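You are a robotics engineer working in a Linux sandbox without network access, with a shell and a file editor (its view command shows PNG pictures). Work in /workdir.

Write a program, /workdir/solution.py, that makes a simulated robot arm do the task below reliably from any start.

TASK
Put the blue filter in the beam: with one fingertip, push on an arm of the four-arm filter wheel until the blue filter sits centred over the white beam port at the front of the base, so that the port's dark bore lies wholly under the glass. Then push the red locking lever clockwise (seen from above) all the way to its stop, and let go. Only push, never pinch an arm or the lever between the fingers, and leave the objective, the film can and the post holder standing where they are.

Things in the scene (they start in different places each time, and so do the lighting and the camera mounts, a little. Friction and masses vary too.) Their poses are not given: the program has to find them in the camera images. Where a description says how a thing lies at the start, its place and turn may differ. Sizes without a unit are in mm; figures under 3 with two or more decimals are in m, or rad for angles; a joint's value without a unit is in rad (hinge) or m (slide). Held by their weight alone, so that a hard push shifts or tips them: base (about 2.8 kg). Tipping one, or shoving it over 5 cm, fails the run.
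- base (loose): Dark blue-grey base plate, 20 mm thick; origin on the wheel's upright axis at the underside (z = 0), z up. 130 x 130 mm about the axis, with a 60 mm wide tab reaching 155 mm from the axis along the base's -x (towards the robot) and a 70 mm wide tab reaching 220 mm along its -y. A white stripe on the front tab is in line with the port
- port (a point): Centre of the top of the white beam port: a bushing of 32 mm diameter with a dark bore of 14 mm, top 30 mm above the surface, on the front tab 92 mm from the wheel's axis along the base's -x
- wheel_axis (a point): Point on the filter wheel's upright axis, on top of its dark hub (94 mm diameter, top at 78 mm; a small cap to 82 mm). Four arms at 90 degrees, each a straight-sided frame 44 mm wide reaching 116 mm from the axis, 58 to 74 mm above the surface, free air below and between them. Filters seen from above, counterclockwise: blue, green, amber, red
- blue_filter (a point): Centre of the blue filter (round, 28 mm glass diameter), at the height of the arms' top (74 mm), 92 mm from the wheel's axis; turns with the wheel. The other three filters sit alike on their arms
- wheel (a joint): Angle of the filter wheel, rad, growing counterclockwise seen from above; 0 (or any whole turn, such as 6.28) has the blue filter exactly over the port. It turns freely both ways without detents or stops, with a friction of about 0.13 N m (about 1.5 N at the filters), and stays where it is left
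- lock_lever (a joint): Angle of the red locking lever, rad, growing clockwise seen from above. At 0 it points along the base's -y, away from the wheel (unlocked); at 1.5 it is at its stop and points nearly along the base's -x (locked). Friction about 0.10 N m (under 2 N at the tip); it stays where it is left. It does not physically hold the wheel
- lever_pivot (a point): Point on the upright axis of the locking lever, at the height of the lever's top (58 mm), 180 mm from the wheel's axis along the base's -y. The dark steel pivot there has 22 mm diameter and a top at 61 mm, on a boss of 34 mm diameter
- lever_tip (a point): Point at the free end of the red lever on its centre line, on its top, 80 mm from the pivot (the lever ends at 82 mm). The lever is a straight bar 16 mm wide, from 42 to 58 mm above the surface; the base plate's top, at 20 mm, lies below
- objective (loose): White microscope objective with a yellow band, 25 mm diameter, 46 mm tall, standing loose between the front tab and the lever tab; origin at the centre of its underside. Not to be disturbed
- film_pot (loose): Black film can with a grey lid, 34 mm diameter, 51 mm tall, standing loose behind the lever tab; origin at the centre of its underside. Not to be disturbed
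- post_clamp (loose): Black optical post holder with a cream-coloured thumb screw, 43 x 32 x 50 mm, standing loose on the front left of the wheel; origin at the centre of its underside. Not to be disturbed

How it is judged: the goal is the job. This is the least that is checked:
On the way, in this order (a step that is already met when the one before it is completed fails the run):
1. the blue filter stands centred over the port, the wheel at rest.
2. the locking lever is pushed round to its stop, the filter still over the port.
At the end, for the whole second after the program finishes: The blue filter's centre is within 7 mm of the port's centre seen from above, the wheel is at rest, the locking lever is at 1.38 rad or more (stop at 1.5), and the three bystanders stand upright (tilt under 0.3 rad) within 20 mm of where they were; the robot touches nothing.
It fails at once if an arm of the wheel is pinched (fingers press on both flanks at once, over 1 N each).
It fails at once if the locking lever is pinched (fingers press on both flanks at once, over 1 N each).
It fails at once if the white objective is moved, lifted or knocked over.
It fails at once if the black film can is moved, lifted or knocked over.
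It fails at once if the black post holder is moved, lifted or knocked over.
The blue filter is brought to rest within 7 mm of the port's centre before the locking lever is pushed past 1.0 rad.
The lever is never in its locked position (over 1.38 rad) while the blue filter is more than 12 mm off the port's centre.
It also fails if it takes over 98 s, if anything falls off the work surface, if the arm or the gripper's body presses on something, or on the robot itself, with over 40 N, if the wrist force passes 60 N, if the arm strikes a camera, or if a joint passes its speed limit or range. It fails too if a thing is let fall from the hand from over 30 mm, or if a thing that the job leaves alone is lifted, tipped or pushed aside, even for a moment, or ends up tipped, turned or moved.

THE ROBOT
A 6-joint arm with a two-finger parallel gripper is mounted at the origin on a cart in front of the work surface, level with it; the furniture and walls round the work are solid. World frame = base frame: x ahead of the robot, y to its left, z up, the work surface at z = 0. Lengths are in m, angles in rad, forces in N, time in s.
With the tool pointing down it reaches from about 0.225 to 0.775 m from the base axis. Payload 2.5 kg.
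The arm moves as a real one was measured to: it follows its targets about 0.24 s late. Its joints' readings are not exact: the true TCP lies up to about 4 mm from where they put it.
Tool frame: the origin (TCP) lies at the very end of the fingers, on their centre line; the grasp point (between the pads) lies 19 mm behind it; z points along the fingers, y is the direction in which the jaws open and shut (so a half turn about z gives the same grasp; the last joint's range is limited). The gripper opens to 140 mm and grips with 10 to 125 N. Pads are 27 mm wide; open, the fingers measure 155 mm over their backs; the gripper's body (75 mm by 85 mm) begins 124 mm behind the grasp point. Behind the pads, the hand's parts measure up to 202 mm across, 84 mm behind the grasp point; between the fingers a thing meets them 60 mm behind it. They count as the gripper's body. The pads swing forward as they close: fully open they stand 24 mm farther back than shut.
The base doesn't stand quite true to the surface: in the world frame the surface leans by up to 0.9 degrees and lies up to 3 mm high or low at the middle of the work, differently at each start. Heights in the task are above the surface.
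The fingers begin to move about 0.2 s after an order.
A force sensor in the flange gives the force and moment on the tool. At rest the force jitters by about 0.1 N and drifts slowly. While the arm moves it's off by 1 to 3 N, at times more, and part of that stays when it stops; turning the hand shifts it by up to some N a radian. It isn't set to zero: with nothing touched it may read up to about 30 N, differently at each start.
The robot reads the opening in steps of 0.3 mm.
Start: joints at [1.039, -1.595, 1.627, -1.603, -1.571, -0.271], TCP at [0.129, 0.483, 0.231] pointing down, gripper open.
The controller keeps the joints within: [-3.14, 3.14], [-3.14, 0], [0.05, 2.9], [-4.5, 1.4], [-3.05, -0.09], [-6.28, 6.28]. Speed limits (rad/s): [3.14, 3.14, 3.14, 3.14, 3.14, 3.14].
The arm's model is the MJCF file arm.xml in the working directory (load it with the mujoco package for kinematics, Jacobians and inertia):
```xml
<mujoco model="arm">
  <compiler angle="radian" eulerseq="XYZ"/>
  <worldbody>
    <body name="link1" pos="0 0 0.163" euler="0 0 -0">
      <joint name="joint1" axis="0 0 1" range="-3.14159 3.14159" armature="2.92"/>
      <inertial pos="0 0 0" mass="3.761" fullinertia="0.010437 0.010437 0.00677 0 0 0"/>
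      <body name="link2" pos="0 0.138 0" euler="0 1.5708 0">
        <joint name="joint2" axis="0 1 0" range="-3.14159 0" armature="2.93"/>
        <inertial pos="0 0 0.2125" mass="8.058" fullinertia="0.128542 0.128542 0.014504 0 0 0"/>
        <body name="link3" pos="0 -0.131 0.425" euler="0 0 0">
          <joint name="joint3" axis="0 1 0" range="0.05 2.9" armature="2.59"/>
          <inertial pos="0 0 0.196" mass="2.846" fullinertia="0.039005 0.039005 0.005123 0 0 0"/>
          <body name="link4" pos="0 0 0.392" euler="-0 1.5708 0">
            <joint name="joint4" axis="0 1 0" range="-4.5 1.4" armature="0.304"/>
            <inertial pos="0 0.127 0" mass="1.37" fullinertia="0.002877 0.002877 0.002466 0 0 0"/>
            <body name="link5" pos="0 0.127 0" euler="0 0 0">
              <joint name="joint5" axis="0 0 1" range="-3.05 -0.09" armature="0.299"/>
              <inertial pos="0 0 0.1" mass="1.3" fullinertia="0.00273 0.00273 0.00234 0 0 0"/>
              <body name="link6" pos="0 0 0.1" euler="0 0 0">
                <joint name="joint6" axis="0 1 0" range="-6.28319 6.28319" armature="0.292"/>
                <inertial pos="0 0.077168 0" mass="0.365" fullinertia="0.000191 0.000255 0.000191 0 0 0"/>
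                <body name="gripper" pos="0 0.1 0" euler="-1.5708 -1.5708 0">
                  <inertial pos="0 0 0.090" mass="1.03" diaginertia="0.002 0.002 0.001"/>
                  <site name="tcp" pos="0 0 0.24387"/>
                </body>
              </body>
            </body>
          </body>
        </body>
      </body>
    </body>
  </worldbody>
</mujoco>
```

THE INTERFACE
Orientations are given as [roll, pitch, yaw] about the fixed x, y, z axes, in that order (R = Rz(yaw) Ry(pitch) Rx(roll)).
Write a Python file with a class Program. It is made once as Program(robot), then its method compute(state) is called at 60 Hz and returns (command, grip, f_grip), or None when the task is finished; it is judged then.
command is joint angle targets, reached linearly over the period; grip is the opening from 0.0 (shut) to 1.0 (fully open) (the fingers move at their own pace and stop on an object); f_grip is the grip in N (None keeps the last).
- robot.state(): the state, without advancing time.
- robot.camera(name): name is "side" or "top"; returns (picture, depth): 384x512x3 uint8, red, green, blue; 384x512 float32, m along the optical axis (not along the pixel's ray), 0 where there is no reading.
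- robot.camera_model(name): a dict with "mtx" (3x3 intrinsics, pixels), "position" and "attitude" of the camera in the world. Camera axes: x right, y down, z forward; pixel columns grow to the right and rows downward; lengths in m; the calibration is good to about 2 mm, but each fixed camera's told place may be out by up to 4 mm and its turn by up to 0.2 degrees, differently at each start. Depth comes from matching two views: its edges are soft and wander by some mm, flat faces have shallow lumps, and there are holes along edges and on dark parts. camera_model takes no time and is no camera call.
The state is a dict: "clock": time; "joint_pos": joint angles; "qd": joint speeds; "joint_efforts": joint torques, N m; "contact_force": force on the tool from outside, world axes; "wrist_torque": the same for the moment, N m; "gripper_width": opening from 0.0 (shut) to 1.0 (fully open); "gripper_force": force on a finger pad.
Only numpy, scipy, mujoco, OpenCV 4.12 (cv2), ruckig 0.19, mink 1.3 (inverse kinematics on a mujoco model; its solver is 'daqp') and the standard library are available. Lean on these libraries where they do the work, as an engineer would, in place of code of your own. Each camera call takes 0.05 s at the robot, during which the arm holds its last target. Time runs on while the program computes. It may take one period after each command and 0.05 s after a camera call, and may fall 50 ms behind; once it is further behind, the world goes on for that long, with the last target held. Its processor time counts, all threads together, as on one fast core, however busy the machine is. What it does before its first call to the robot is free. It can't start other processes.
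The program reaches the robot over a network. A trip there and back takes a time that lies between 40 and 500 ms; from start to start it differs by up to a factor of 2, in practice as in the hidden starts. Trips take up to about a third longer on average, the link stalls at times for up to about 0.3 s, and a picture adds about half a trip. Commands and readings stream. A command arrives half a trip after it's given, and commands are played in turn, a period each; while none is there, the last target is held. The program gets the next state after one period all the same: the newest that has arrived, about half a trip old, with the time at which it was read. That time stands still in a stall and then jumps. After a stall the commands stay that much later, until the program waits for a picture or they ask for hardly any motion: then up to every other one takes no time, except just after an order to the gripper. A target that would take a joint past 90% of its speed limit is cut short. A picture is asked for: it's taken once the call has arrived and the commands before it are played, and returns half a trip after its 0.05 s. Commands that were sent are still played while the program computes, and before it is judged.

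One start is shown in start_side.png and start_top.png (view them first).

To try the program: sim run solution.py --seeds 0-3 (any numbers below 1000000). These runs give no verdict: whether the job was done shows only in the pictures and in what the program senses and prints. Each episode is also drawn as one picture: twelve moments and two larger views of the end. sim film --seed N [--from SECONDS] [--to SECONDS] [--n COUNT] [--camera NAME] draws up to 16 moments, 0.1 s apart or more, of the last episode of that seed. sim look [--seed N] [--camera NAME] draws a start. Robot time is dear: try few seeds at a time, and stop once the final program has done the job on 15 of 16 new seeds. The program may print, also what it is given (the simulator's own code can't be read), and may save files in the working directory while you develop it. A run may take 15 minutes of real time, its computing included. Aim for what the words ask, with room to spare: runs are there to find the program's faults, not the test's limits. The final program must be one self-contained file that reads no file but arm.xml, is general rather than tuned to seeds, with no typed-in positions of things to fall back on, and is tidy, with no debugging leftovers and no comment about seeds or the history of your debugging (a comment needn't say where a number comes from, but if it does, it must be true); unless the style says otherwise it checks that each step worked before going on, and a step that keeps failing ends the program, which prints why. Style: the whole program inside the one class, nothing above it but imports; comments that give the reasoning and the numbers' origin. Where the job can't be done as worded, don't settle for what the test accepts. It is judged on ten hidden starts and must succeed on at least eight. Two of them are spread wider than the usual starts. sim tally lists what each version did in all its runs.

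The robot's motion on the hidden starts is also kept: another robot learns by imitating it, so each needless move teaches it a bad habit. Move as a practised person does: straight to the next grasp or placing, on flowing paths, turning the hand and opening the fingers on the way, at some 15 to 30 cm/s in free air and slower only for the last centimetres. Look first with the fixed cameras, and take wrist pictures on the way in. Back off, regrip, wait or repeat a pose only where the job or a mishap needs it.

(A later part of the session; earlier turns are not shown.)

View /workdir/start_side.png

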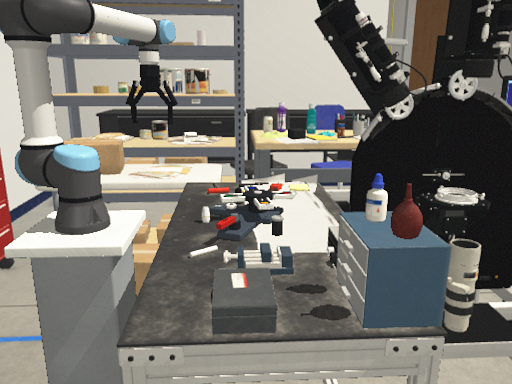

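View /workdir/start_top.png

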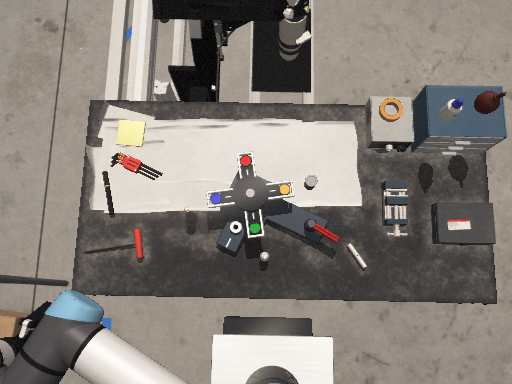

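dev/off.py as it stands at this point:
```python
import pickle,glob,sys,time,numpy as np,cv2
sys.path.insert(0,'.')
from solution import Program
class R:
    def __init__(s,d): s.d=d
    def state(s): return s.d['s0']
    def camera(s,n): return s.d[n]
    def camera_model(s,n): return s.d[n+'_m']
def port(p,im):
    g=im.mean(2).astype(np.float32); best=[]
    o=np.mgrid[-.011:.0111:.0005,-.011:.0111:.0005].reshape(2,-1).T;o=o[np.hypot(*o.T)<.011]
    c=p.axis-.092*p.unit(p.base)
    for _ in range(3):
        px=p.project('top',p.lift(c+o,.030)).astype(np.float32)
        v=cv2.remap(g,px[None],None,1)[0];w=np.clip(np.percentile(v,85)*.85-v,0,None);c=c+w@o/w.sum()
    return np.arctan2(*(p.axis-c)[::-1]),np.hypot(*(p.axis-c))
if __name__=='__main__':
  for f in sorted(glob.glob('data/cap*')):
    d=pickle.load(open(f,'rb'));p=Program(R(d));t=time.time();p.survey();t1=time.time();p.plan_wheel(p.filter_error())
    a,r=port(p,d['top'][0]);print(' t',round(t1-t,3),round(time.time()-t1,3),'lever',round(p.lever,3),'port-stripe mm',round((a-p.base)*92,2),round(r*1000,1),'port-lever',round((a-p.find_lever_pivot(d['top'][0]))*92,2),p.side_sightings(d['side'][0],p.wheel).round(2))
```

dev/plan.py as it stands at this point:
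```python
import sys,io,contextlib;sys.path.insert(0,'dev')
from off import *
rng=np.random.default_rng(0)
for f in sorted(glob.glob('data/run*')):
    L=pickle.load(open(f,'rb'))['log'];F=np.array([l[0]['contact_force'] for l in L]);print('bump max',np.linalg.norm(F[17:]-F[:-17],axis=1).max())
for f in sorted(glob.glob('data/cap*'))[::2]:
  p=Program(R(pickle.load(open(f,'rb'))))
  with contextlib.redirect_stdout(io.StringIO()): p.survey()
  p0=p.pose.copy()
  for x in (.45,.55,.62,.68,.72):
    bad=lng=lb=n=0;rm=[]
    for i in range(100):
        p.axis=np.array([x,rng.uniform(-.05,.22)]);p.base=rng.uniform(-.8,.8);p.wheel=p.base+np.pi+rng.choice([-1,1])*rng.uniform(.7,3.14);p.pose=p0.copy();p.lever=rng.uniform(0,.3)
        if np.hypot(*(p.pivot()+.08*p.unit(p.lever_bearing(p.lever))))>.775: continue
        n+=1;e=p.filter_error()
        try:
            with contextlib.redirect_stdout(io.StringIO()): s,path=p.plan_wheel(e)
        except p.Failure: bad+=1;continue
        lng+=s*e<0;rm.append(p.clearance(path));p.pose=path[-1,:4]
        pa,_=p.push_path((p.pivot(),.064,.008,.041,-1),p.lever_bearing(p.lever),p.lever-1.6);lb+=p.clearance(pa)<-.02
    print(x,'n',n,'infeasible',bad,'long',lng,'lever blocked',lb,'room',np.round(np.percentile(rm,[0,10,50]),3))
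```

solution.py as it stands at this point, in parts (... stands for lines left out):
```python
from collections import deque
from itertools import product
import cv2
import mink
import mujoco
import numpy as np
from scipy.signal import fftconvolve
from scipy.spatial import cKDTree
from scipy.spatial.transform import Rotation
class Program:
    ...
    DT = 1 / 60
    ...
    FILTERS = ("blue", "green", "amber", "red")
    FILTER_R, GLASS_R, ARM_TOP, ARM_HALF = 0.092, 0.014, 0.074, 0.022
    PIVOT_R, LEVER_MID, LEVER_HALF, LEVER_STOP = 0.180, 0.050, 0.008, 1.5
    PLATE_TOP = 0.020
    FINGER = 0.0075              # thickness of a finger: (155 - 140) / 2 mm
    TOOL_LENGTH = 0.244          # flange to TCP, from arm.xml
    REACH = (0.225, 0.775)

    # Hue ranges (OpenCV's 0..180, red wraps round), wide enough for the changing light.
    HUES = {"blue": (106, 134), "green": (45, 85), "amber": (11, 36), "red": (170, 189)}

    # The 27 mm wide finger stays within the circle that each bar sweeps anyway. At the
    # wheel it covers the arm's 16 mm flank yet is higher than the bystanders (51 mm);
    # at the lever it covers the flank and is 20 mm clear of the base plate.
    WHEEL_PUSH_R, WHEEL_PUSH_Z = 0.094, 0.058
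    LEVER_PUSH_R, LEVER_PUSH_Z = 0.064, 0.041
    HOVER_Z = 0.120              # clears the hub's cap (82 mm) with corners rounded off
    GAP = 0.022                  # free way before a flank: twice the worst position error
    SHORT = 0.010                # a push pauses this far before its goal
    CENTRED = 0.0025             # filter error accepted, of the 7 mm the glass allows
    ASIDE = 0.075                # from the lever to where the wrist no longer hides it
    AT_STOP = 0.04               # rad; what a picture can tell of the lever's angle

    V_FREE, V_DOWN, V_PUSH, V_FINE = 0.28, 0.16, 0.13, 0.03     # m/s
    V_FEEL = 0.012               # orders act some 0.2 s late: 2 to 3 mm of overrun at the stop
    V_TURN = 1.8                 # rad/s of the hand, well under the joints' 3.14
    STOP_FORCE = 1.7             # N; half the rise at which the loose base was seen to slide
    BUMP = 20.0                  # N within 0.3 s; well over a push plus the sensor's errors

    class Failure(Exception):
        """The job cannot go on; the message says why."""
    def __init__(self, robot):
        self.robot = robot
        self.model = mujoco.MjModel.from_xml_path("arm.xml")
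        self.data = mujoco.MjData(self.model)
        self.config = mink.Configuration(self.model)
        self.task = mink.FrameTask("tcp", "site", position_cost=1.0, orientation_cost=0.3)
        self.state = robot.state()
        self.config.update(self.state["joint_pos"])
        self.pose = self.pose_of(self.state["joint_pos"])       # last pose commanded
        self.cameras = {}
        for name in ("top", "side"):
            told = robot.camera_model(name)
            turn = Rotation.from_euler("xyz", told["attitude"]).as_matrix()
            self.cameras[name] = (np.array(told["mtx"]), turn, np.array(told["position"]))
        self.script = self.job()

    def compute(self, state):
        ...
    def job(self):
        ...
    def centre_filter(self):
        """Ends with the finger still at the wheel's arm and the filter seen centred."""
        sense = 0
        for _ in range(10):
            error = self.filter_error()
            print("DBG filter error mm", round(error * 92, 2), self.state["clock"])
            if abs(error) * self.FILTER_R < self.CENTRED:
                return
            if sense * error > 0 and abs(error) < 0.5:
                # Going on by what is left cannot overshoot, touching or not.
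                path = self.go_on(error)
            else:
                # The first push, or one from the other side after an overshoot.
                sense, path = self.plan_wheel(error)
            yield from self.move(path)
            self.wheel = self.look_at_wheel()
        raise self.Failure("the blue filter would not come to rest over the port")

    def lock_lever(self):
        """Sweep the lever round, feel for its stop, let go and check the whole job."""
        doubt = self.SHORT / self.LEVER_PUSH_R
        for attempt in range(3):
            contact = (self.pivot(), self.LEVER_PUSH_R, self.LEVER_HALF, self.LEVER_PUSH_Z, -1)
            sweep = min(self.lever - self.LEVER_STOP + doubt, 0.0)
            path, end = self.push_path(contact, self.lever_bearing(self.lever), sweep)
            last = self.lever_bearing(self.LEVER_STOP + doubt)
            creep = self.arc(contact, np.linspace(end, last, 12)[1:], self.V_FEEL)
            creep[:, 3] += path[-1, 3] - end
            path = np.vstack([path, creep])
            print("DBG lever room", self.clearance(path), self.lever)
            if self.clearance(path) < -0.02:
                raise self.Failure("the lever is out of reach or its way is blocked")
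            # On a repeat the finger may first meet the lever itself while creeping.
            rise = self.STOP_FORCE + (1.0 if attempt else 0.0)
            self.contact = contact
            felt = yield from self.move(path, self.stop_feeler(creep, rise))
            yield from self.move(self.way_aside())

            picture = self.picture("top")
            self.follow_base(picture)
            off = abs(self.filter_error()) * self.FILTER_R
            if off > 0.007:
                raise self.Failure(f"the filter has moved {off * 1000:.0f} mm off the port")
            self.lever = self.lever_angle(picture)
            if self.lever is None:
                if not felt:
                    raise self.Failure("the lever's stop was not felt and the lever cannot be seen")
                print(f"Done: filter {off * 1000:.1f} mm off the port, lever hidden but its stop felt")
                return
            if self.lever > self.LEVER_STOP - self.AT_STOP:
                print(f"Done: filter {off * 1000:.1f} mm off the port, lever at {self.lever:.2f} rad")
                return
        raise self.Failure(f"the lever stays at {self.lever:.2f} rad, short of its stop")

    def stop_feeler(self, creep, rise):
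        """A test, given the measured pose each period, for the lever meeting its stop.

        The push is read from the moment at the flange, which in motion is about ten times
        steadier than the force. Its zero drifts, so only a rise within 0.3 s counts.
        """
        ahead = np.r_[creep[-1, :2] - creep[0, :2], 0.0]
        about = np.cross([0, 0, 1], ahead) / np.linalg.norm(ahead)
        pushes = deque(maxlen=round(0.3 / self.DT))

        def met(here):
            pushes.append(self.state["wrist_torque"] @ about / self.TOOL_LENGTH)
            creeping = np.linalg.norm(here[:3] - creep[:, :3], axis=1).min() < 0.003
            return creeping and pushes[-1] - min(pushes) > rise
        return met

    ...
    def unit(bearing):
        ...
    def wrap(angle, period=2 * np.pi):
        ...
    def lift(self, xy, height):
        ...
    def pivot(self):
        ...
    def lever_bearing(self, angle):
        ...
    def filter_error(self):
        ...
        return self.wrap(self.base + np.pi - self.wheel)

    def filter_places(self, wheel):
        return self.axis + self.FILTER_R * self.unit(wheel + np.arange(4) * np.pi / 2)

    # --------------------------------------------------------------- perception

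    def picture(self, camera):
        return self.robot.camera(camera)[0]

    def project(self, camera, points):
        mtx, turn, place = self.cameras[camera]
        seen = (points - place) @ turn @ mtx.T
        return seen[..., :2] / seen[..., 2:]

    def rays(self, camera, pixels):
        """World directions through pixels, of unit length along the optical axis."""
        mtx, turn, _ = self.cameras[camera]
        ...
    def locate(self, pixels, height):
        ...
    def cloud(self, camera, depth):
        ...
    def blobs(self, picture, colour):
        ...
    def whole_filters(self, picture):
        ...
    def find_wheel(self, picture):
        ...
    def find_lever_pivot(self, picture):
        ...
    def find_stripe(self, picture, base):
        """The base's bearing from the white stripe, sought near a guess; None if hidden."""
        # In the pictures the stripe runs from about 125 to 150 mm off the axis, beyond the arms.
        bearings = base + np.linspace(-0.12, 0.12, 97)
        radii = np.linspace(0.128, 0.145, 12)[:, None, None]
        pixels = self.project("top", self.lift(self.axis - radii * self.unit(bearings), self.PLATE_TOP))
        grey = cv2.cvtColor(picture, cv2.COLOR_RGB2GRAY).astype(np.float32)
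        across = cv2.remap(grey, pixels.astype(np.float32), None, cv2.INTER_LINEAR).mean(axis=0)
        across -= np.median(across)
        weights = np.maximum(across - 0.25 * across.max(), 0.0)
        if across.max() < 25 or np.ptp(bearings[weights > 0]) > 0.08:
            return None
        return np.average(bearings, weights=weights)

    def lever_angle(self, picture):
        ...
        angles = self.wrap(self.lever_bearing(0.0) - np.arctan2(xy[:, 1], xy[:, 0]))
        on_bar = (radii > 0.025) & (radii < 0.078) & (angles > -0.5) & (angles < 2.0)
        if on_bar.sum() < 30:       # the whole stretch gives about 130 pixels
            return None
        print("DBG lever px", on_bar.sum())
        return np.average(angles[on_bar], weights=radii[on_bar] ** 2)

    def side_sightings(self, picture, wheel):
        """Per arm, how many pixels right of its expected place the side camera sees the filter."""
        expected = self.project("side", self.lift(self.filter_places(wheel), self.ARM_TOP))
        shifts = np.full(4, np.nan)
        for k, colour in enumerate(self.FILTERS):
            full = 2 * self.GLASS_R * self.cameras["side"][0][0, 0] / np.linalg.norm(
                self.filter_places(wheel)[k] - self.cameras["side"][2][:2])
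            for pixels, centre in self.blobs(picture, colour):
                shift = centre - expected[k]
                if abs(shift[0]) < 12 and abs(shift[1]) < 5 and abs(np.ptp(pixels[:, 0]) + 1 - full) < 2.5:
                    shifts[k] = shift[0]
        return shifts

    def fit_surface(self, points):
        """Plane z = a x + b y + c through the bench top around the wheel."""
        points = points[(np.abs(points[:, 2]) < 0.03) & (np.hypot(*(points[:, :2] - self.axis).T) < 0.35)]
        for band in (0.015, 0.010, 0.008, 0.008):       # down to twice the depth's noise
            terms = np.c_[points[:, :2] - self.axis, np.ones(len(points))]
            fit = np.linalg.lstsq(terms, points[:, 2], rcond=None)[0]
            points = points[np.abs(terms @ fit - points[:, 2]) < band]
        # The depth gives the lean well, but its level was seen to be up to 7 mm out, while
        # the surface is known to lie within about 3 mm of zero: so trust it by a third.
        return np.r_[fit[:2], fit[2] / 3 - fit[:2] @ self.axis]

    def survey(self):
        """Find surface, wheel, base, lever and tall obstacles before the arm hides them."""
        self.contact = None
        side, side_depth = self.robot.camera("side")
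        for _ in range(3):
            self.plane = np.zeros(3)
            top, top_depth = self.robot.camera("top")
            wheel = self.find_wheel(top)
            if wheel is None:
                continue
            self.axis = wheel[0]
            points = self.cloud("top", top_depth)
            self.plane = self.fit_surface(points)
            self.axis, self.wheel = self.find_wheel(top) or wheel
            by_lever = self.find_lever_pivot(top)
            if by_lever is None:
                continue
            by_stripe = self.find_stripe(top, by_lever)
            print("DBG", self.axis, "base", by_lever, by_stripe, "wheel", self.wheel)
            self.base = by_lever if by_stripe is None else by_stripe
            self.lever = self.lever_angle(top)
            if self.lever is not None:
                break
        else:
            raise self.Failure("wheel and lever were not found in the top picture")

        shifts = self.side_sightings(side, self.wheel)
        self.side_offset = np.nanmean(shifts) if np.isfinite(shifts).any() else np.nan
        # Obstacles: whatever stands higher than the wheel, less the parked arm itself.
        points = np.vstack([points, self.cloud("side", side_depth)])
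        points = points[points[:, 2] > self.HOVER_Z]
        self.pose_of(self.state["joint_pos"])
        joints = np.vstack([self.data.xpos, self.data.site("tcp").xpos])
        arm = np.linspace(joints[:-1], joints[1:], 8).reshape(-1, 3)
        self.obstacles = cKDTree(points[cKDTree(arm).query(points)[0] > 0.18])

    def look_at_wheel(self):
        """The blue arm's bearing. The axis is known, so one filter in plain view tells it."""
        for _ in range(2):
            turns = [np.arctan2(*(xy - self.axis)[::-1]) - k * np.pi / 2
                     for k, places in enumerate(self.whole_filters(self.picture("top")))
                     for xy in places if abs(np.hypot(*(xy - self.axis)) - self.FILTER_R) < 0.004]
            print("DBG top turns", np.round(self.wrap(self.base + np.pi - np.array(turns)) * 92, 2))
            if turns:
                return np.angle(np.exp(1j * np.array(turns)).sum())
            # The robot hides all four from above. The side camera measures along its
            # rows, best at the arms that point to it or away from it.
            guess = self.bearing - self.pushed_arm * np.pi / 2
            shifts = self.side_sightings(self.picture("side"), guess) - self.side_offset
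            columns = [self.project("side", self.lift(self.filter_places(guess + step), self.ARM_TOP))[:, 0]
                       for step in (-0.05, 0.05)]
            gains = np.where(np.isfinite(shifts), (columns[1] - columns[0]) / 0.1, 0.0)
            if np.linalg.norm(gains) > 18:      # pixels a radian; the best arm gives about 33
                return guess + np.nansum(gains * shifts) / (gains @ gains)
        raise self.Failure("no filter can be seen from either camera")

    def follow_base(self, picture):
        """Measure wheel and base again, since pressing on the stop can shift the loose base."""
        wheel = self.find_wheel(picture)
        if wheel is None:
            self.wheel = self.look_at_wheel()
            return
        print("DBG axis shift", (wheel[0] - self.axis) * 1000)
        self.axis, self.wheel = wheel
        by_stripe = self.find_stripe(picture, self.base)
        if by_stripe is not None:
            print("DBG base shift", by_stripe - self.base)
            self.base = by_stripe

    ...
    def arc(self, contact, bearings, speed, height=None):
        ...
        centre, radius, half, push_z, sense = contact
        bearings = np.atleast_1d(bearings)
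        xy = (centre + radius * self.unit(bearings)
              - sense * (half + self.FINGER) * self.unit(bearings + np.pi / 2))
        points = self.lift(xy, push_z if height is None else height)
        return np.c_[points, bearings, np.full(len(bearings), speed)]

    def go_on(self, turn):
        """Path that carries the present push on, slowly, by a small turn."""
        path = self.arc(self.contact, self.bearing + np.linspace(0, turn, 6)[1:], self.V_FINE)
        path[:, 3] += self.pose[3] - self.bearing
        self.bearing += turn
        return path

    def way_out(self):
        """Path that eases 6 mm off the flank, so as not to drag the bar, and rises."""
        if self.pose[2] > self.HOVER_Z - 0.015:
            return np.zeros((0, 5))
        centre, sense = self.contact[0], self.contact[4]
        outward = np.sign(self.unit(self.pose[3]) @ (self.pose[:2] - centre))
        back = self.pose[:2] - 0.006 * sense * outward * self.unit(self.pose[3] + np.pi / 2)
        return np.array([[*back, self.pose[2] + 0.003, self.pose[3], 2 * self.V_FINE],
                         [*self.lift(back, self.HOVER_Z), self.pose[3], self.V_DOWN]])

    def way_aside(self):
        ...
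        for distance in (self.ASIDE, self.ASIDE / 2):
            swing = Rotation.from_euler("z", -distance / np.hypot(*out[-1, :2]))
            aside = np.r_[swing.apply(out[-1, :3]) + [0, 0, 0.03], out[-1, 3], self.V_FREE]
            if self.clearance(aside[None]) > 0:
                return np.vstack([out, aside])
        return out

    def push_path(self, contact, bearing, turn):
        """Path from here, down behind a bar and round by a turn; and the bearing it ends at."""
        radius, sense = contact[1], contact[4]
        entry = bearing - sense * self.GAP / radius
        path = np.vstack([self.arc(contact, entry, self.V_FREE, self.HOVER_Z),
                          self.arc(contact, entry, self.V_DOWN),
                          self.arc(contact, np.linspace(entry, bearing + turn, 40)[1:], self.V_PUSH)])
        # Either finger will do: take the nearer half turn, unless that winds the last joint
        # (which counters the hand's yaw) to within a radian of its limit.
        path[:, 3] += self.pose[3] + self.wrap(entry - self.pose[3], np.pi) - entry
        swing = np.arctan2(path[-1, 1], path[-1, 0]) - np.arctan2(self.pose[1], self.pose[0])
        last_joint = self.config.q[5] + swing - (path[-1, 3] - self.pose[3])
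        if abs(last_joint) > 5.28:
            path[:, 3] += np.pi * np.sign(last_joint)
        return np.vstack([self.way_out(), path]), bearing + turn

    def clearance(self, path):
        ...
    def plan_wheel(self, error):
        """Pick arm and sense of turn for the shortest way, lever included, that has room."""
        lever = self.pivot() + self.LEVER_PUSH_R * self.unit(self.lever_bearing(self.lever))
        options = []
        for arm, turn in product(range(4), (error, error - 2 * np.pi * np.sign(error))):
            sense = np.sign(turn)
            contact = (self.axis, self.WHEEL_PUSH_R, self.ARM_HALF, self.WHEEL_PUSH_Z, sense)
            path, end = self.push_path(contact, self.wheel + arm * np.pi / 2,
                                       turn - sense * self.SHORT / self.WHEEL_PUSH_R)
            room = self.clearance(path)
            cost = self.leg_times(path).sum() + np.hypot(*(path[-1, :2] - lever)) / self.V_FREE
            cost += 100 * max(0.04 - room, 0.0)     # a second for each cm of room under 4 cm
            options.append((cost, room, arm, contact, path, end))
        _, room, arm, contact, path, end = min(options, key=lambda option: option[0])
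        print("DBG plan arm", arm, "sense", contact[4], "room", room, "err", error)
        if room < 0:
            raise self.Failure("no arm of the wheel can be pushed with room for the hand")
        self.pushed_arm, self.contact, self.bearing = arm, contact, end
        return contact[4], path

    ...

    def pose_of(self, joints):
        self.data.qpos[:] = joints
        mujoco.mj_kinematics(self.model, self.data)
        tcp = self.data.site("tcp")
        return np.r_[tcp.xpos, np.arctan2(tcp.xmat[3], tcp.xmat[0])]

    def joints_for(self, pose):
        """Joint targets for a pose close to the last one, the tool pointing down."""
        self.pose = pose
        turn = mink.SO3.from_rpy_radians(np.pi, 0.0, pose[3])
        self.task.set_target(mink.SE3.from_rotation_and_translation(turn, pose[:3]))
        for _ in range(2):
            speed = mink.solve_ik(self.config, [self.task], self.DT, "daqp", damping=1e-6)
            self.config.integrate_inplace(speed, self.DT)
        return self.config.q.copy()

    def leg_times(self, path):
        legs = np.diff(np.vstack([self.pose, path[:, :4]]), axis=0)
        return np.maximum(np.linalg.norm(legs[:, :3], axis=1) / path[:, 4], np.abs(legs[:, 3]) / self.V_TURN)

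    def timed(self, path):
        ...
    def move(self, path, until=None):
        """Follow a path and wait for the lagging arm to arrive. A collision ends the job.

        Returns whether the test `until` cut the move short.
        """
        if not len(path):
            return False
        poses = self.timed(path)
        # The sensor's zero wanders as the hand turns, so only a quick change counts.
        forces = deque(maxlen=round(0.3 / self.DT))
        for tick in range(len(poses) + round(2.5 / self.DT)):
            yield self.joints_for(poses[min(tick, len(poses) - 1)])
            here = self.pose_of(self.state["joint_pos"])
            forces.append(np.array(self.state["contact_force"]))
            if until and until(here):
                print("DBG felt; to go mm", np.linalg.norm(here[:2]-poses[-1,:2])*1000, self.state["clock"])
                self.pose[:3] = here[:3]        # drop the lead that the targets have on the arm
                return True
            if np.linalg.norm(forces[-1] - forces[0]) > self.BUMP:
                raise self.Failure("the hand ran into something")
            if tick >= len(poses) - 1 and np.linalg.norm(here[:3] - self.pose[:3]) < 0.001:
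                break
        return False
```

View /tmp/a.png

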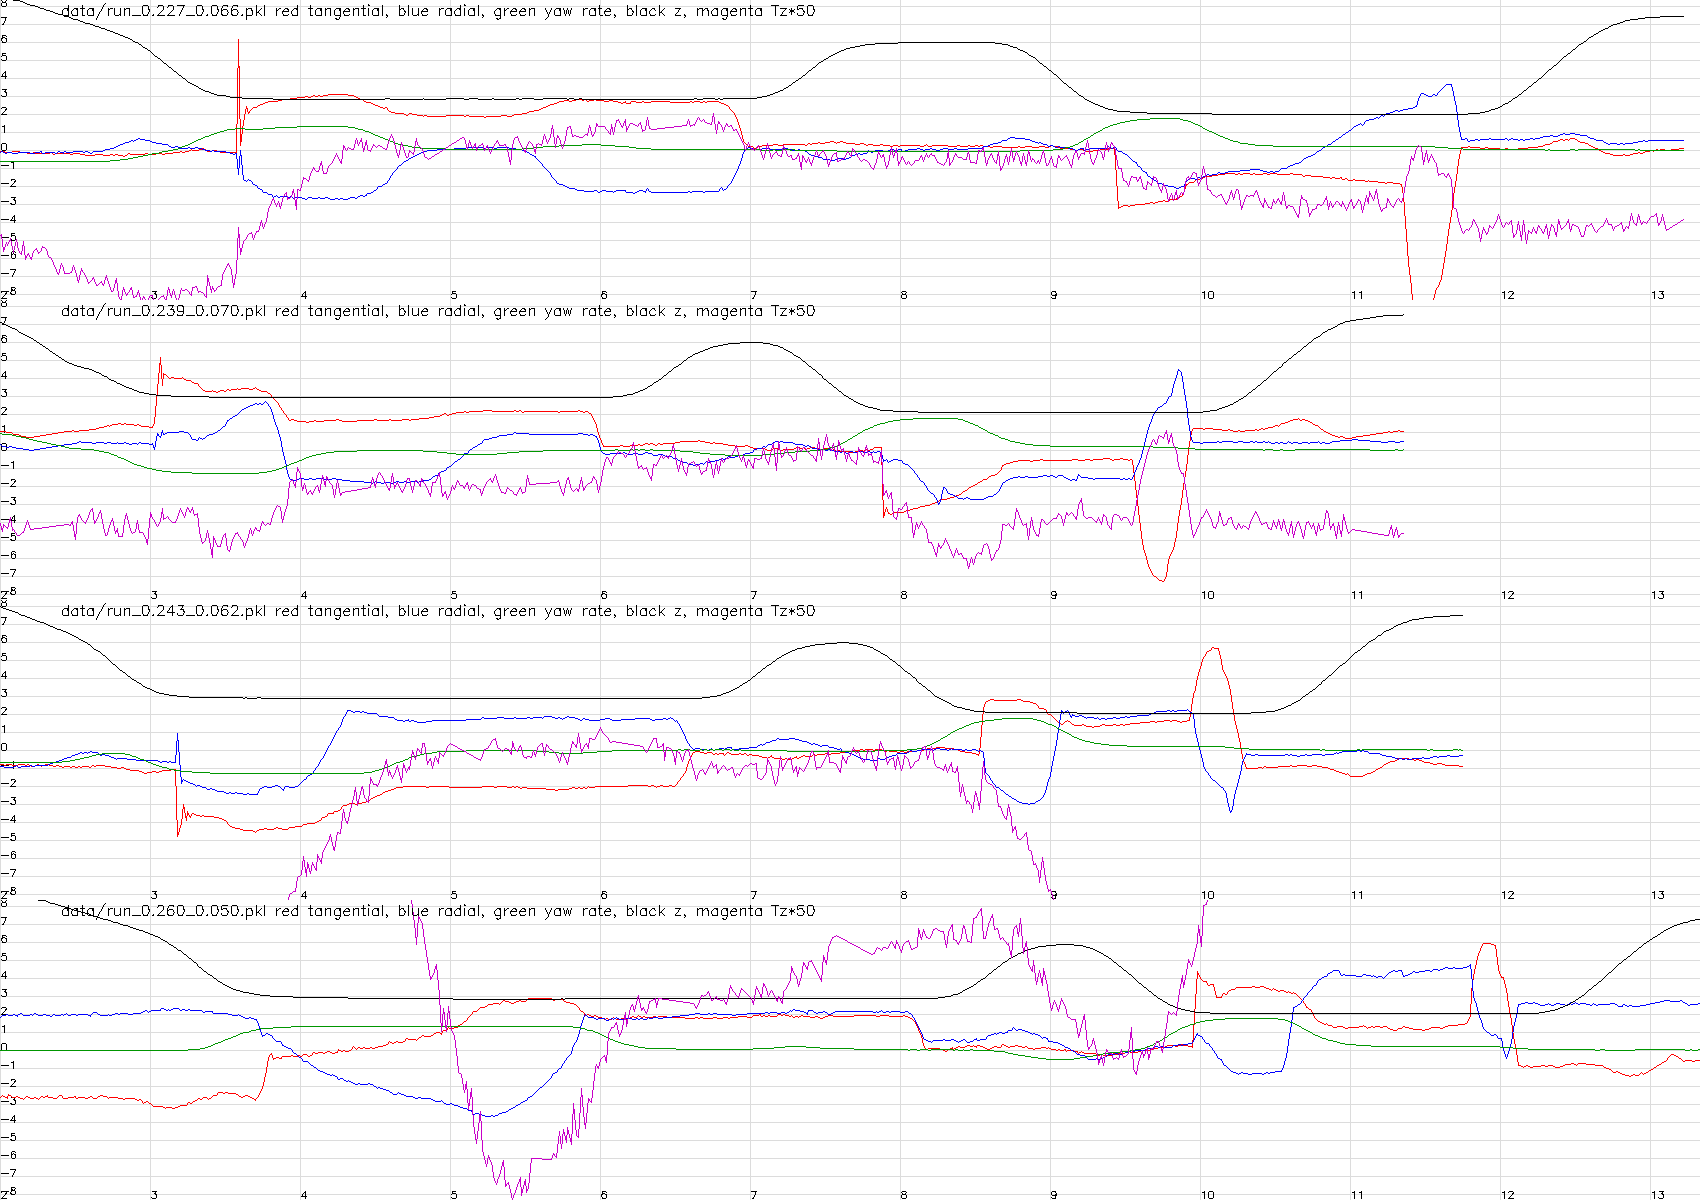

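```bash
cd /workdir; python - <<'E'
s=open('solution.py').read()
def rep(a,b):
    global s
    assert s.count(a)==1,a
    s=s.replace(a,b)
rep("0.064, 0.041","0.066, 0.041")
rep('''    V_FREE, V_DOWN, V_PUSH, V_FINE = 0.28, 0.16, 0.13, 0.03     # m/s
''','''    V_FREE, V_DOWN, V_WHEEL, V_FINE = 0.28, 0.16, 0.12, 0.03    # m/s
    V_LEVER = 0.06               # twice as fast, the lever's drag (4 N) can twist the base
''')
rep("def push_path(self, contact, bearing, turn):","def push_path(self, contact, bearing, turn, speed):")
rep("40)[1:], self.V_PUSH)","40)[1:], speed)")
rep("self.lever_bearing(self.lever), sweep)","self.lever_bearing(self.lever), sweep, self.V_LEVER)")
rep("turn - sense * self.SHORT / self.WHEEL_PUSH_R)","turn - sense * self.SHORT / self.WHEEL_PUSH_R, self.V_WHEEL)")
a=s.index("        ahead = np.r_[creep");b=s.index("        return met")
s=s[:a]+'''        moments = deque(maxlen=round(0.3 / self.DT))

        def met(here):
            moments.append(np.array(self.state["wrist_torque"][:2]))
            # The lever pushes back on the fingertip with a moment about the lever's own line.
            pushes = np.array(moments) @ self.outward(here) / self.TOOL_LENGTH
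            creeping = np.linalg.norm(here[:3] - creep[:, :3], axis=1).min() < 0.003
            return creeping and pushes[-1] - pushes.min() > rise
'''+s[b:]
rep('''        centre, sense = self.contact[0], self.contact[4]
        outward = np.sign(self.unit(self.pose[3]) @ (self.pose[:2] - centre))
        back = self.pose[:2] - 0.006 * sense * outward * self.unit(self.pose[3] + np.pi / 2)
''','''        x, y = self.outward(self.pose)
        back = self.pose[:2] - 0.006 * self.contact[4] * np.array([-y, x])
''')
rep('''    def go_on(''','''    def outward(self, pose):
        """Direction of the bar being pushed, away from its centre, as the hand's yaw tells it."""
        along = self.unit(pose[3])
        return along * np.sign(along @ (pose[:2] - self.contact[0]))

    def go_on(''')
open('solution.py','w').write(s)
E
python - <<'E'
import numpy as np
# sign check: lever along -x, pushed clockwise (towards +y); reaction on finger is -y, tip 0.244 below flange
print(np.cross([0,0,-.244],[0,-1,0])@[-1,0,0])
E
rm data/run*; cat solution.py dev/wrap.txt > dev/forced.py; cat >> dev/forced.py <<'E'
_Q=Program
class Program(_Q):
    n=0;m=0
    def plan_wheel(s,e):
        s.n+=1
        return super().plan_wheel(e+np.sign(e)*0.2 if s.n==1 else e)
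    def stop_feeler(s,c,r):
        s.m+=1
        if s.m==1: return lambda h: np.linalg.norm(h[:3]-c[0,:3])<0.003
        return super().stop_feeler(c,r)
    def look_at_wheel(s):
        true=super().look_at_wheel()
        s.whole_filters=lambda p:[[]]*4
        try: print('SIDE minus top, mm',s.wrap(super().look_at_wheel()-true)*92)
        except s.Failure as e: print('SIDE fail',e)
        del s.whole_filters
        return true
E
sim run dev/forced.py --seeds 10-12
```

```text
0.244
seed 10: ran (21.49 s, 0.06 s of it while the program computed)
  peaks (forces smoothed over 0.04 s; joint_speed as a share of its limit): {'wrist_N': 5.97, 'joint_speed': 0.36}
  printed:
    DBG [0.62489305 0.04124692] base -0.4560393025197982 -0.46255484431855154 wheel -0.39591464502637264
    DBG lever px 123
    DBG filter error mm 282.9 0.0
    DBG plan arm 1 sense -1.0 room 0.050301706896198506 err 3.2749524542976145
    DBG top turns [-26.55 -26.01 -26.69]
    DBG top turns []
    SIDE minus top, mm -0.209679294468625
    DBG filter error mm -26.42 6.425
    DBG top turns [0.62 0.6  0.34]
    DBG top turns []
    DBG top turns []
    SIDE fail no filter can be seen from either camera
    DBG filter error mm 0.52 8.6833
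    DBG lever room 0.15555402130849982 0.013369191385582391
    DBG felt; to go mm 21.23858605174343 13.8
    DBG axis shift [-0.26336346 -0.05830502]
    DBG base shift -0.028089429787568454
    DBG lever px 112
    DBG lever room 0.25969068597983713 1.3973962608304191
    DBG felt; to go mm 11.641183860019119 18.1
    DBG axis shift [1.36596676 1.17755847]
    DBG base shift -0.008302584327789964
    DBG lever px 108
    Done: filter 0.9 mm off the port, lever at 1.50 rad
    data/run_0.260_0.050.pkl
seed 11: ran (30.36 s, 0.05 s of it while the program computed)
  peaks (forces smoothed over 0.04 s; joint_speed as a share of its limit): {'wrist_N': 7.65, 'joint_speed': 0.41}
  printed:
    DBG [0.65390256 0.10070034] base -0.6132411179985313 -0.625427318809636 wheel -2.3374175532823447
    DBG lever px 127
    DBG filter error mm -131.52 0.0
    DBG plan arm 3 sense -1.0 room 0.055599808921074634 err -1.6296024191170841
    DBG top turns [2.55]
    DBG top turns []
    DBG top turns []
    SIDE fail no filter can be seen from either camera
    DBG filter error mm 2.55 5.1083
    DBG plan arm 1 sense 1.0 room 0.03144391822859835 err 0.027755544812153143
    DBG top turns [3.21 2.74]
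    DBG top turns []
    DBG top turns []
    SIDE fail no filter can be seen from either camera
    DBG filter error mm 2.97 8.5583
    DBG top turns [3.24 2.67]
    DBG top turns []
    DBG top turns []
    SIDE fail no filter can be seen from either camera
    DBG filter error mm 2.95 10.2667
    DBG top turns [3.21 2.83]
    DBG top turns []
    DBG top turns []
    SIDE fail no filter can be seen from either camera
    DBG filter error mm 3.02 11.9833
    DBG top turns [3.24 2.92]
    DBG top turns []
    DBG top turns []
    SIDE fail no filter can be seen from either camera
    DBG filter error mm 3.08 13.8
    DBG top turns [3.25 2.9 ]
    DBG top turns []
    DBG top turns []
    SIDE fail no filter can be seen from either camera
    DBG filter error mm 3.08 15.4917
    DBG top turns [0.93 0.65]
    DBG top turns []
    DBG top turns []
    SIDE fail no filter can be seen from either camera
    DBG filter error mm 0.79 17.2167
    DBG lever room 0.2001379402675879 0.27869347942496026
    DBG felt; to go mm 21.278508982500647 22.025
    DBG axis shift [-0.07023536  0.3239533 ]
    DBG base shift 0.0014454435658327602
    DBG lever px 120
    DBG lever room 0.2559567004110924 1.3496405547308943
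    DBG felt; to go mm 5.339011796799228 26.9667
    DBG axis shift [1.20665359 0.64716804]
    DBG base shift -0.0039630369583780745
    DBG lever px 120
    Done: filter 0.4 mm off the port, lever at 1.52 rad
    data/run_0.227_0.066.pkl
seed 12: ran (25.45 s, 0.07 s of it while the program computed)
  peaks (forces smoothed over 0.04 s; joint_speed as a share of its limit): {'wrist_N': 6.35, 'joint_speed': 0.45}
  printed:
    DBG [0.61228769 0.22248922] base -0.007759925444343008 -0.015919553346393257 wheel -0.7467376407264347
    DBG lever px 125
    DBG filter error mm -221.79 0.0
    DBG plan arm 3 sense -1.0 room 0.1013596601752561 err -2.610774566209752
    DBG top turns [6.56]
    DBG top turns []
    DBG top turns []
    SIDE fail no filter can be seen from either camera
    DBG filter error mm 6.56 6.075
    DBG plan arm 1 sense 1.0 room 0.10544135118392173 err 0.0712979268141627
    DBG top turns [6.27 6.84]
    DBG top turns []
    DBG top turns []
    SIDE fail no filter can be seen from either camera
    DBG filter error mm 6.56 9.4667
    DBG top turns [6.07 6.47]
    DBG top turns []
    DBG top turns []
    SIDE fail no filter can be seen from either camera
    DBG filter error mm 6.27 11.2583
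    DBG top turns [-0.61 -0.36  0.07]
    DBG top turns []
    DBG top turns []
    SIDE fail no filter can be seen from either camera
    DBG filter error mm -0.3 13.0417
    DBG lever room 0.13234683677655235 0.03947604626713133
    DBG felt; to go mm 21.401276062111858 17.9833
    DBG axis shift [ 0.22573113 -0.22771232]
    DBG base shift -0.019004073074833094
    DBG lever px 109
    DBG lever room 0.22033718066192576 1.3933758899758302
    DBG felt; to go mm 12.529647713955066 22.0667
    DBG axis shift [0.19002901 0.68086767]
    DBG base shift -0.007143456636016246
    DBG lever px 107
    Done: filter 0.7 mm off the port, lever at 1.50 rad
    data/run_0.225_0.063.pkl
seed 10 drawn, picture: /workdir/pics/film_18_10.png
seed 11 drawn, picture: /workdir/pics/film_18_11.png
seed 12 drawn, picture: /workdir/pics/film_18_12.png
3 run
```

```bash
cd /workdir; python - <<'E'
import pickle,glob,cv2,numpy as np
rows=[]
for f in sorted(glob.glob('data/run*')):
    d=pickle.load(open(f,'rb'));I=[x[0] for n,x,t in d['pics'] if n=='side'];T=[x[0] for n,x,t in d['pics'] if n=='top']
    I=[cv2.resize(a[150:240,180:330,::-1],None,fx=3.5,fy=3.5,interpolation=0) for a in (I[0],I[1],I[-1])]
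    rows.append(np.hstack(I+[cv2.resize(T[1][80:260,150:350,::-1],None,fx=1.75,fy=1.75)]))
cv2.imwrite('/tmp/a.png',np.vstack(rows))
E
```

View /tmp/a.png

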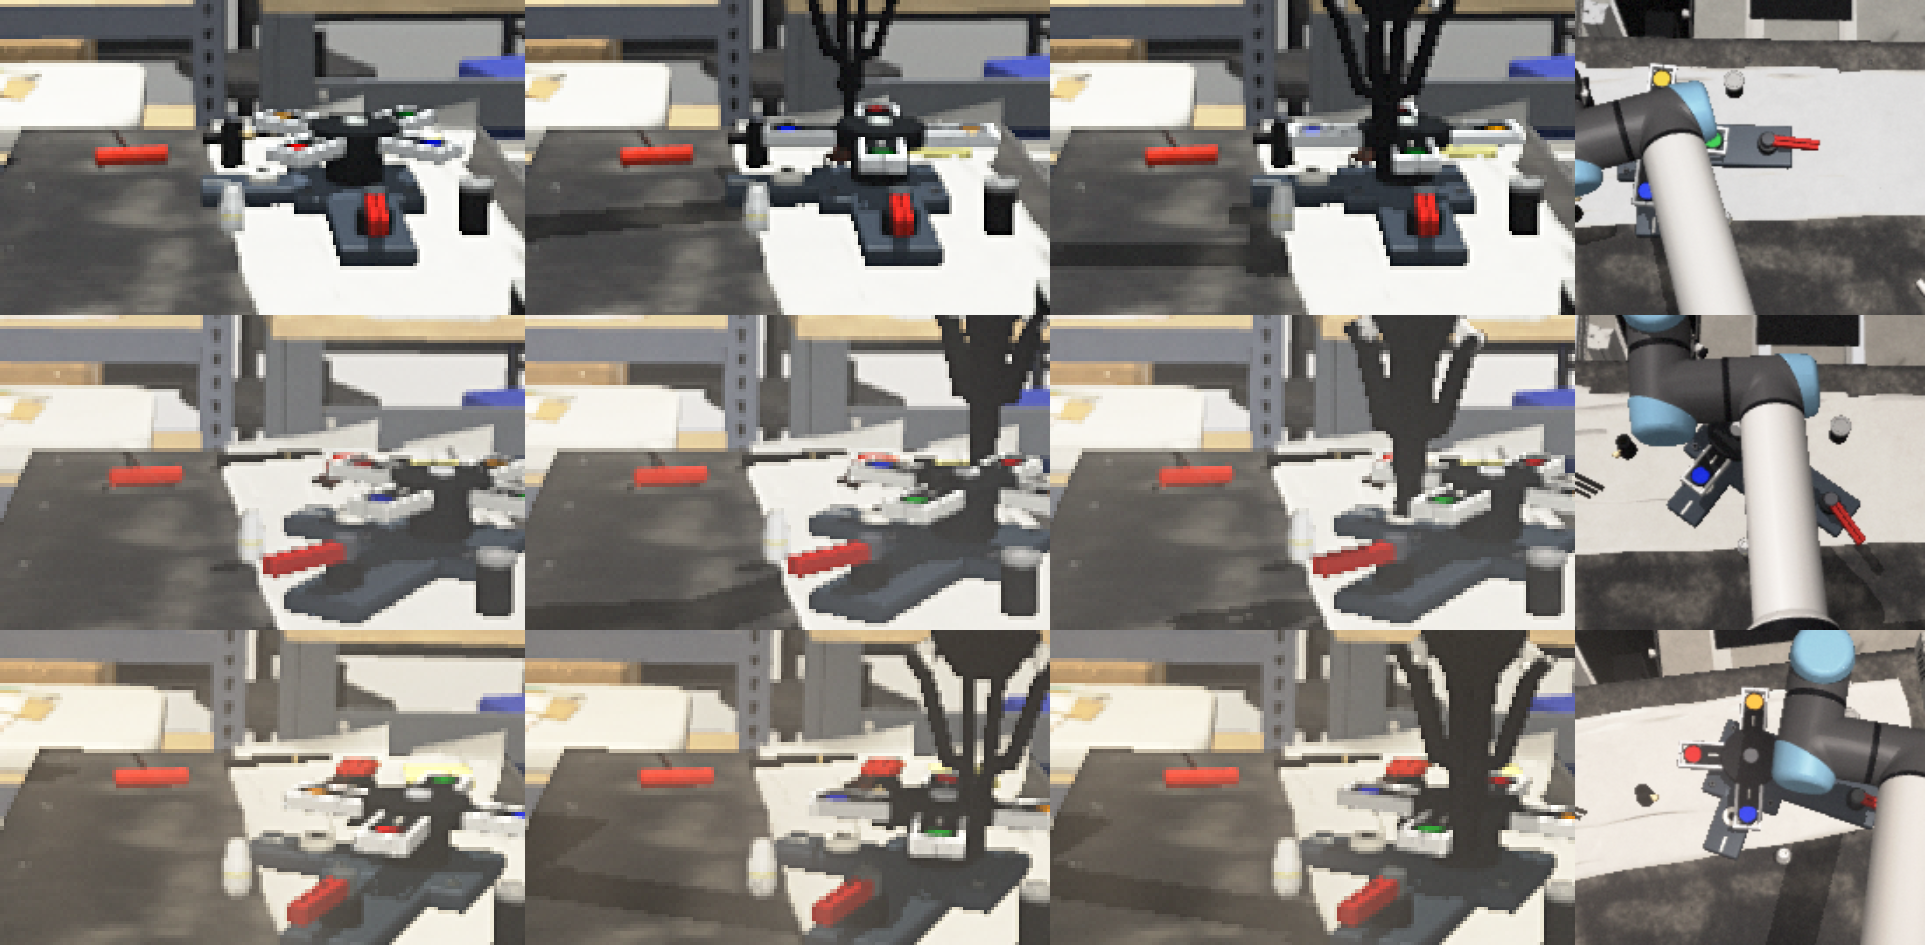

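```bash
cd /workdir; python - <<'E'
s=open('solution.py').read()
def rep(a,b):
    global s
    assert s.count(a)==1,a
    s=s.replace(a,b)
def cut(a,b,n=''):
    global s
    i=s.index(a);j=s.index(b,i);s=s[:i]+n+s[j:]
rep("0.066, 0.041","0.072, 0.041")
rep('''    # The 27 mm wide finger stays within the circle that each bar sweeps anyway. At the
    # wheel it covers the arm's 16 mm flank yet is higher than the bystanders (51 mm);
    # at the lever it covers the flank and is 20 mm clear of the base plate.
''','''    # The 27 mm wide finger pushes near each bar's end, where the least force reaches the
    # loose base. At the wheel it covers the arm's 16 mm flank yet stays higher than the
    # bystanders (51 mm); at the lever it covers the flank and clears the plate by 20 mm.
''')
cut("    def side_sightings","    def fit_surface")
cut("        shifts = self.side_sightings(side","        # Obstacles:")
rep('''        self.contact = None
        side, side_depth = self.robot.camera("side")
''','''        side_depth = self.robot.camera("side")[1]
''')
rep('''        self.script = self.job()
''','''        self.contact = None     # the push under way or last made
        self.blind = set()      # (arm, sense) of pushes at whose end no filter could be seen
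        self.script = self.job()
''')
cut("    def look_at_wheel","    def follow_base",'''    def wheel_bearing(self, picture):
        """Bearing of the blue arm, or None. With the axis known, any one filter tells it."""
        turns = [np.arctan2(*(xy - self.axis)[::-1]) - k * np.pi / 2
                 for k, places in enumerate(self.whole_filters(picture))
                 for xy in places if abs(np.hypot(*(xy - self.axis)) - self.FILTER_R) < 0.004]
        print("DBG top turns", np.round(self.wrap(self.base + np.pi - np.array(turns)) * 92, 2))
        return np.angle(np.exp(1j * np.array(turns)).sum()) if turns else None

''')
rep('''            self.wheel = self.look_at_wheel()
            return
''','''            raise self.Failure("the wheel cannot be seen for the last check")
''')
rep('''            self.wheel = self.look_at_wheel()
        raise self.Failure("the blue filter would''','''            self.wheel = self.wheel_bearing(self.picture())
            if self.wheel is None:
                # The robot hides all four filters; from over the lever it does not.
                self.blind.add((self.pushed_arm, sense))
                sense = 0
                over_lever = np.r_[self.lift(self.pivot(), self.HOVER_Z), self.pose[3], self.V_FREE]
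                yield from self.move(np.vstack([self.way_out(), over_lever]))
                self.wheel = self.wheel_bearing(self.picture())
                if self.wheel is None:
                    raise self.Failure("no filter can be seen")
        raise self.Failure("the blue filter would''')
rep("for _ in range(10):","for _ in range(14):")
rep('''    def picture(self, camera):
        return self.robot.camera(camera)[0]

    def project(self, camera, points):
        mtx, turn, place = self.cameras[camera]
''','''    def picture(self):
        return self.robot.camera("top")[0]

    def project(self, points):
        """Pixels of world points in the top picture."""
        mtx, turn, place = self.cameras["top"]
''')
rep('self.project("top", ','self.project(')
rep('self.picture("top")','self.picture()')
rep('''        self.pose_of(self.state["joint_pos"])
        joints = np.vstack([self.data.xpos, self.data.site("tcp").xpos])
        arm = np.linspace(joints[:-1], joints[1:], 8).reshape(-1, 3)
''','''        arm = self.skeleton(self.state["joint_pos"])
''')
rep('''    def joints_for(self, pose):
        """Joint targets for a pose close to the last one, the tool pointing down."""
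        self.pose = pose
        turn = mink.SO3.from_rpy_radians(np.pi, 0.0, pose[3])
        self.task.set_target(mink.SE3.from_rotation_and_translation(turn, pose[:3]))
        for _ in range(2):
            speed = mink.solve_ik(self.config, [self.task], self.DT, "daqp", damping=1e-6)
            self.config.integrate_inplace(speed, self.DT)
        return self.config.q.copy()
''','''    def skeleton(self, joints):
        """Points along the arm's links, from the base to the fingertips."""
        ends = np.vstack([self.data.xpos, self.pose_of(joints)[:3]]) if False else None
        return ends

    def solve(self, config, pose):
        """Bring a configuration to a nearby pose, the tool pointing down; returns its joints."""
        turn = mink.SO3.from_rpy_radians(np.pi, 0.0, pose[3])
        self.task.set_target(mink.SE3.from_rotation_and_translation(turn, pose[:3]))
        for _ in range(2):
            speed = mink.solve_ik(config, [self.task], self.DT, "daqp", damping=1e-6)
            config.integrate_inplace(speed, self.DT)
        return config.q.copy()
''')
rep('''        ends = np.vstack([self.data.xpos, self.pose_of(joints)[:3]]) if False else None
        return ends
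''','''        tcp = self.pose_of(joints)[:3]
        ends = np.vstack([self.data.xpos, tcp])
        return np.linspace(ends[:-1], ends[1:], 16).reshape(-1, 3)
''')
rep('''            yield self.joints_for(poses[min(tick, len(poses) - 1)])
''','''            self.pose = poses[min(tick, len(poses) - 1)].copy()
            yield self.solve(self.config, self.pose)
''')
rep('''    def plan_wheel(''','''    def view(self, pose):
        """How wide the arm at a pose passes the top camera's best line to a centred wheel's filter."""
        config = mink.Configuration(self.model, self.config.q)
        for place in np.linspace(self.pose[:3], pose[:3], 4)[1:]:
            joints = self.solve(config, np.r_[place, self.pose[3]])
        camera = self.cameras["top"][2]
        lines = self.lift(self.filter_places(self.base), self.ARM_TOP) - camera
        lines /= np.linalg.norm(lines, axis=1, keepdims=True)
        arm = self.skeleton(joints) - camera
        return np.linalg.norm(np.cross(arm[:, None], lines), axis=2).min(axis=0).max()

    def plan_wheel(''')
rep('''            options.append(''','''            # Links of some 45 mm radius, half a filter and the last centimetre's travel.
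            if self.view(path[-1]) < 0.065 or (arm, sense) in self.blind:
                cost += 4.0                         # about what stepping aside to look takes
            options.append(''')
rep('''"room", room, "err", error)''','''"room", room, "err", error, "view", self.view(path[-1]))''')
rep("for the shortest way, lever included, that has room.","for the quickest way, lever included, with room and a view.")
open('solution.py','w').write(s)
E
sed -i 's/p.project(.top.,/p.project(/; s/,p.side_sightings.*$/)/' dev/off.py; sed -i 's/p.lever-1.6)/p.lever-1.6,.06)/; s/rm.append(p.clearance(path))/rm.append(p.clearance(path));vw.append(p.view(path[-1]))/; s/rm=\[\]/rm=[];vw=[]/; s/,3))$/,3),"view",np.round(np.percentile(vw,[0,5,10,50]),3))/; s/\[::2\]/[:1]/' dev/plan.py
python dev/plan.py; python - <<'E'
import sys;sys.path.insert(0,'dev')
from off import *
import io,contextlib
for f in sorted(glob.glob('data/run*')):
    d=pickle.load(open(f,'rb'));d['side']=d['pics'][0][1];d['top']=d['pics'][1][1];p=Program(R(d));p.survey();t=time.time();p.plan_wheel(p.filter_error());print('cpu',time.time()-t)
    T=np.array([l[0]['clock'] for l in d['log']])
    for n,x,t in [q for q in d['pics'][2:] if q[0]=='top'][:1]:
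        j=d['log'][np.searchsorted(T,t)][0]['joint_pos'];cam=p.cameras['top'][2]
        with contextlib.redirect_stdout(io.StringIO()): w=p.wheel_bearing(x[0])
        l=p.lift(p.filter_places(w),.074)-cam;l/=np.linalg.norm(l,axis=1,keepdims=True)
        print(np.linalg.norm(np.cross((p.skeleton(j)-cam)[:,None],l),axis=2).min(0).round(3),[sum(np.linalg.norm(q-p.axis)<.1 for q in a) for a in p.whole_filters(x[0])])
E
```

```text
bump max 7.841808794036705
bump max 9.247720390232287
bump max 9.290040682945575
0.45 n 100 infeasible 0 long 1 lever blocked 0 room [0.08  0.119 0.177] view [0.07  0.101 0.103 0.118]
0.55 n 100 infeasible 0 long 4 lever blocked 0 room [0.073 0.095 0.127] view [0.091 0.111 0.117 0.127]
0.62 n 85 infeasible 0 long 3 lever blocked 0 room [0.037 0.047 0.113] view [0.069 0.076 0.078 0.125]
0.68 n 74 infeasible 0 long 8 lever blocked 2 room [0.    0.016 0.055] view [0.066 0.072 0.075 0.11 ]
0.72 n 69 infeasible 7 long 0 lever blocked 2 room [0.    0.008 0.048] view [0.051 0.06  0.068 0.089]
DBG [0.61228769 0.22248922] base -0.007759925444343008 -0.015919553346393257 wheel -0.7467376407264347
DBG lever px 125
DBG plan arm 3 sense -1.0 room 0.12063109405161543 err -2.410774566209752 view 0.06800834835334225
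cpu 0.04735612869262695
[0.043 0.045 0.048 0.011] [0, 0, np.int64(1), 0]
DBG [0.65390256 0.10070034] base -0.6132411179985313 -0.625427318809636 wheel -2.3374175532823447
DBG lever px 127
DBG plan arm 3 sense -1.0 room 0.07193304989220994 err -1.4296024191170842 view 0.07669832754261624
cpu 0.04014849662780762
[0.084 0.013 0.008 0.01 ] [np.int64(1), 0, 0, 0]
DBG [0.62489305 0.04124692] base -0.4560393025197982 -0.46255484431855154 wheel -0.39591464502637264
DBG lever px 123
DBG plan arm 1 sense -1.0 room 0.05025121128548882 err 3.0749524542976143 view 0.13319392475810418
cpu 0.034943580627441406
[0.112 0.021 0.073 0.138] [np.int64(1), 0, np.int64(1), np.int64(1)]
```

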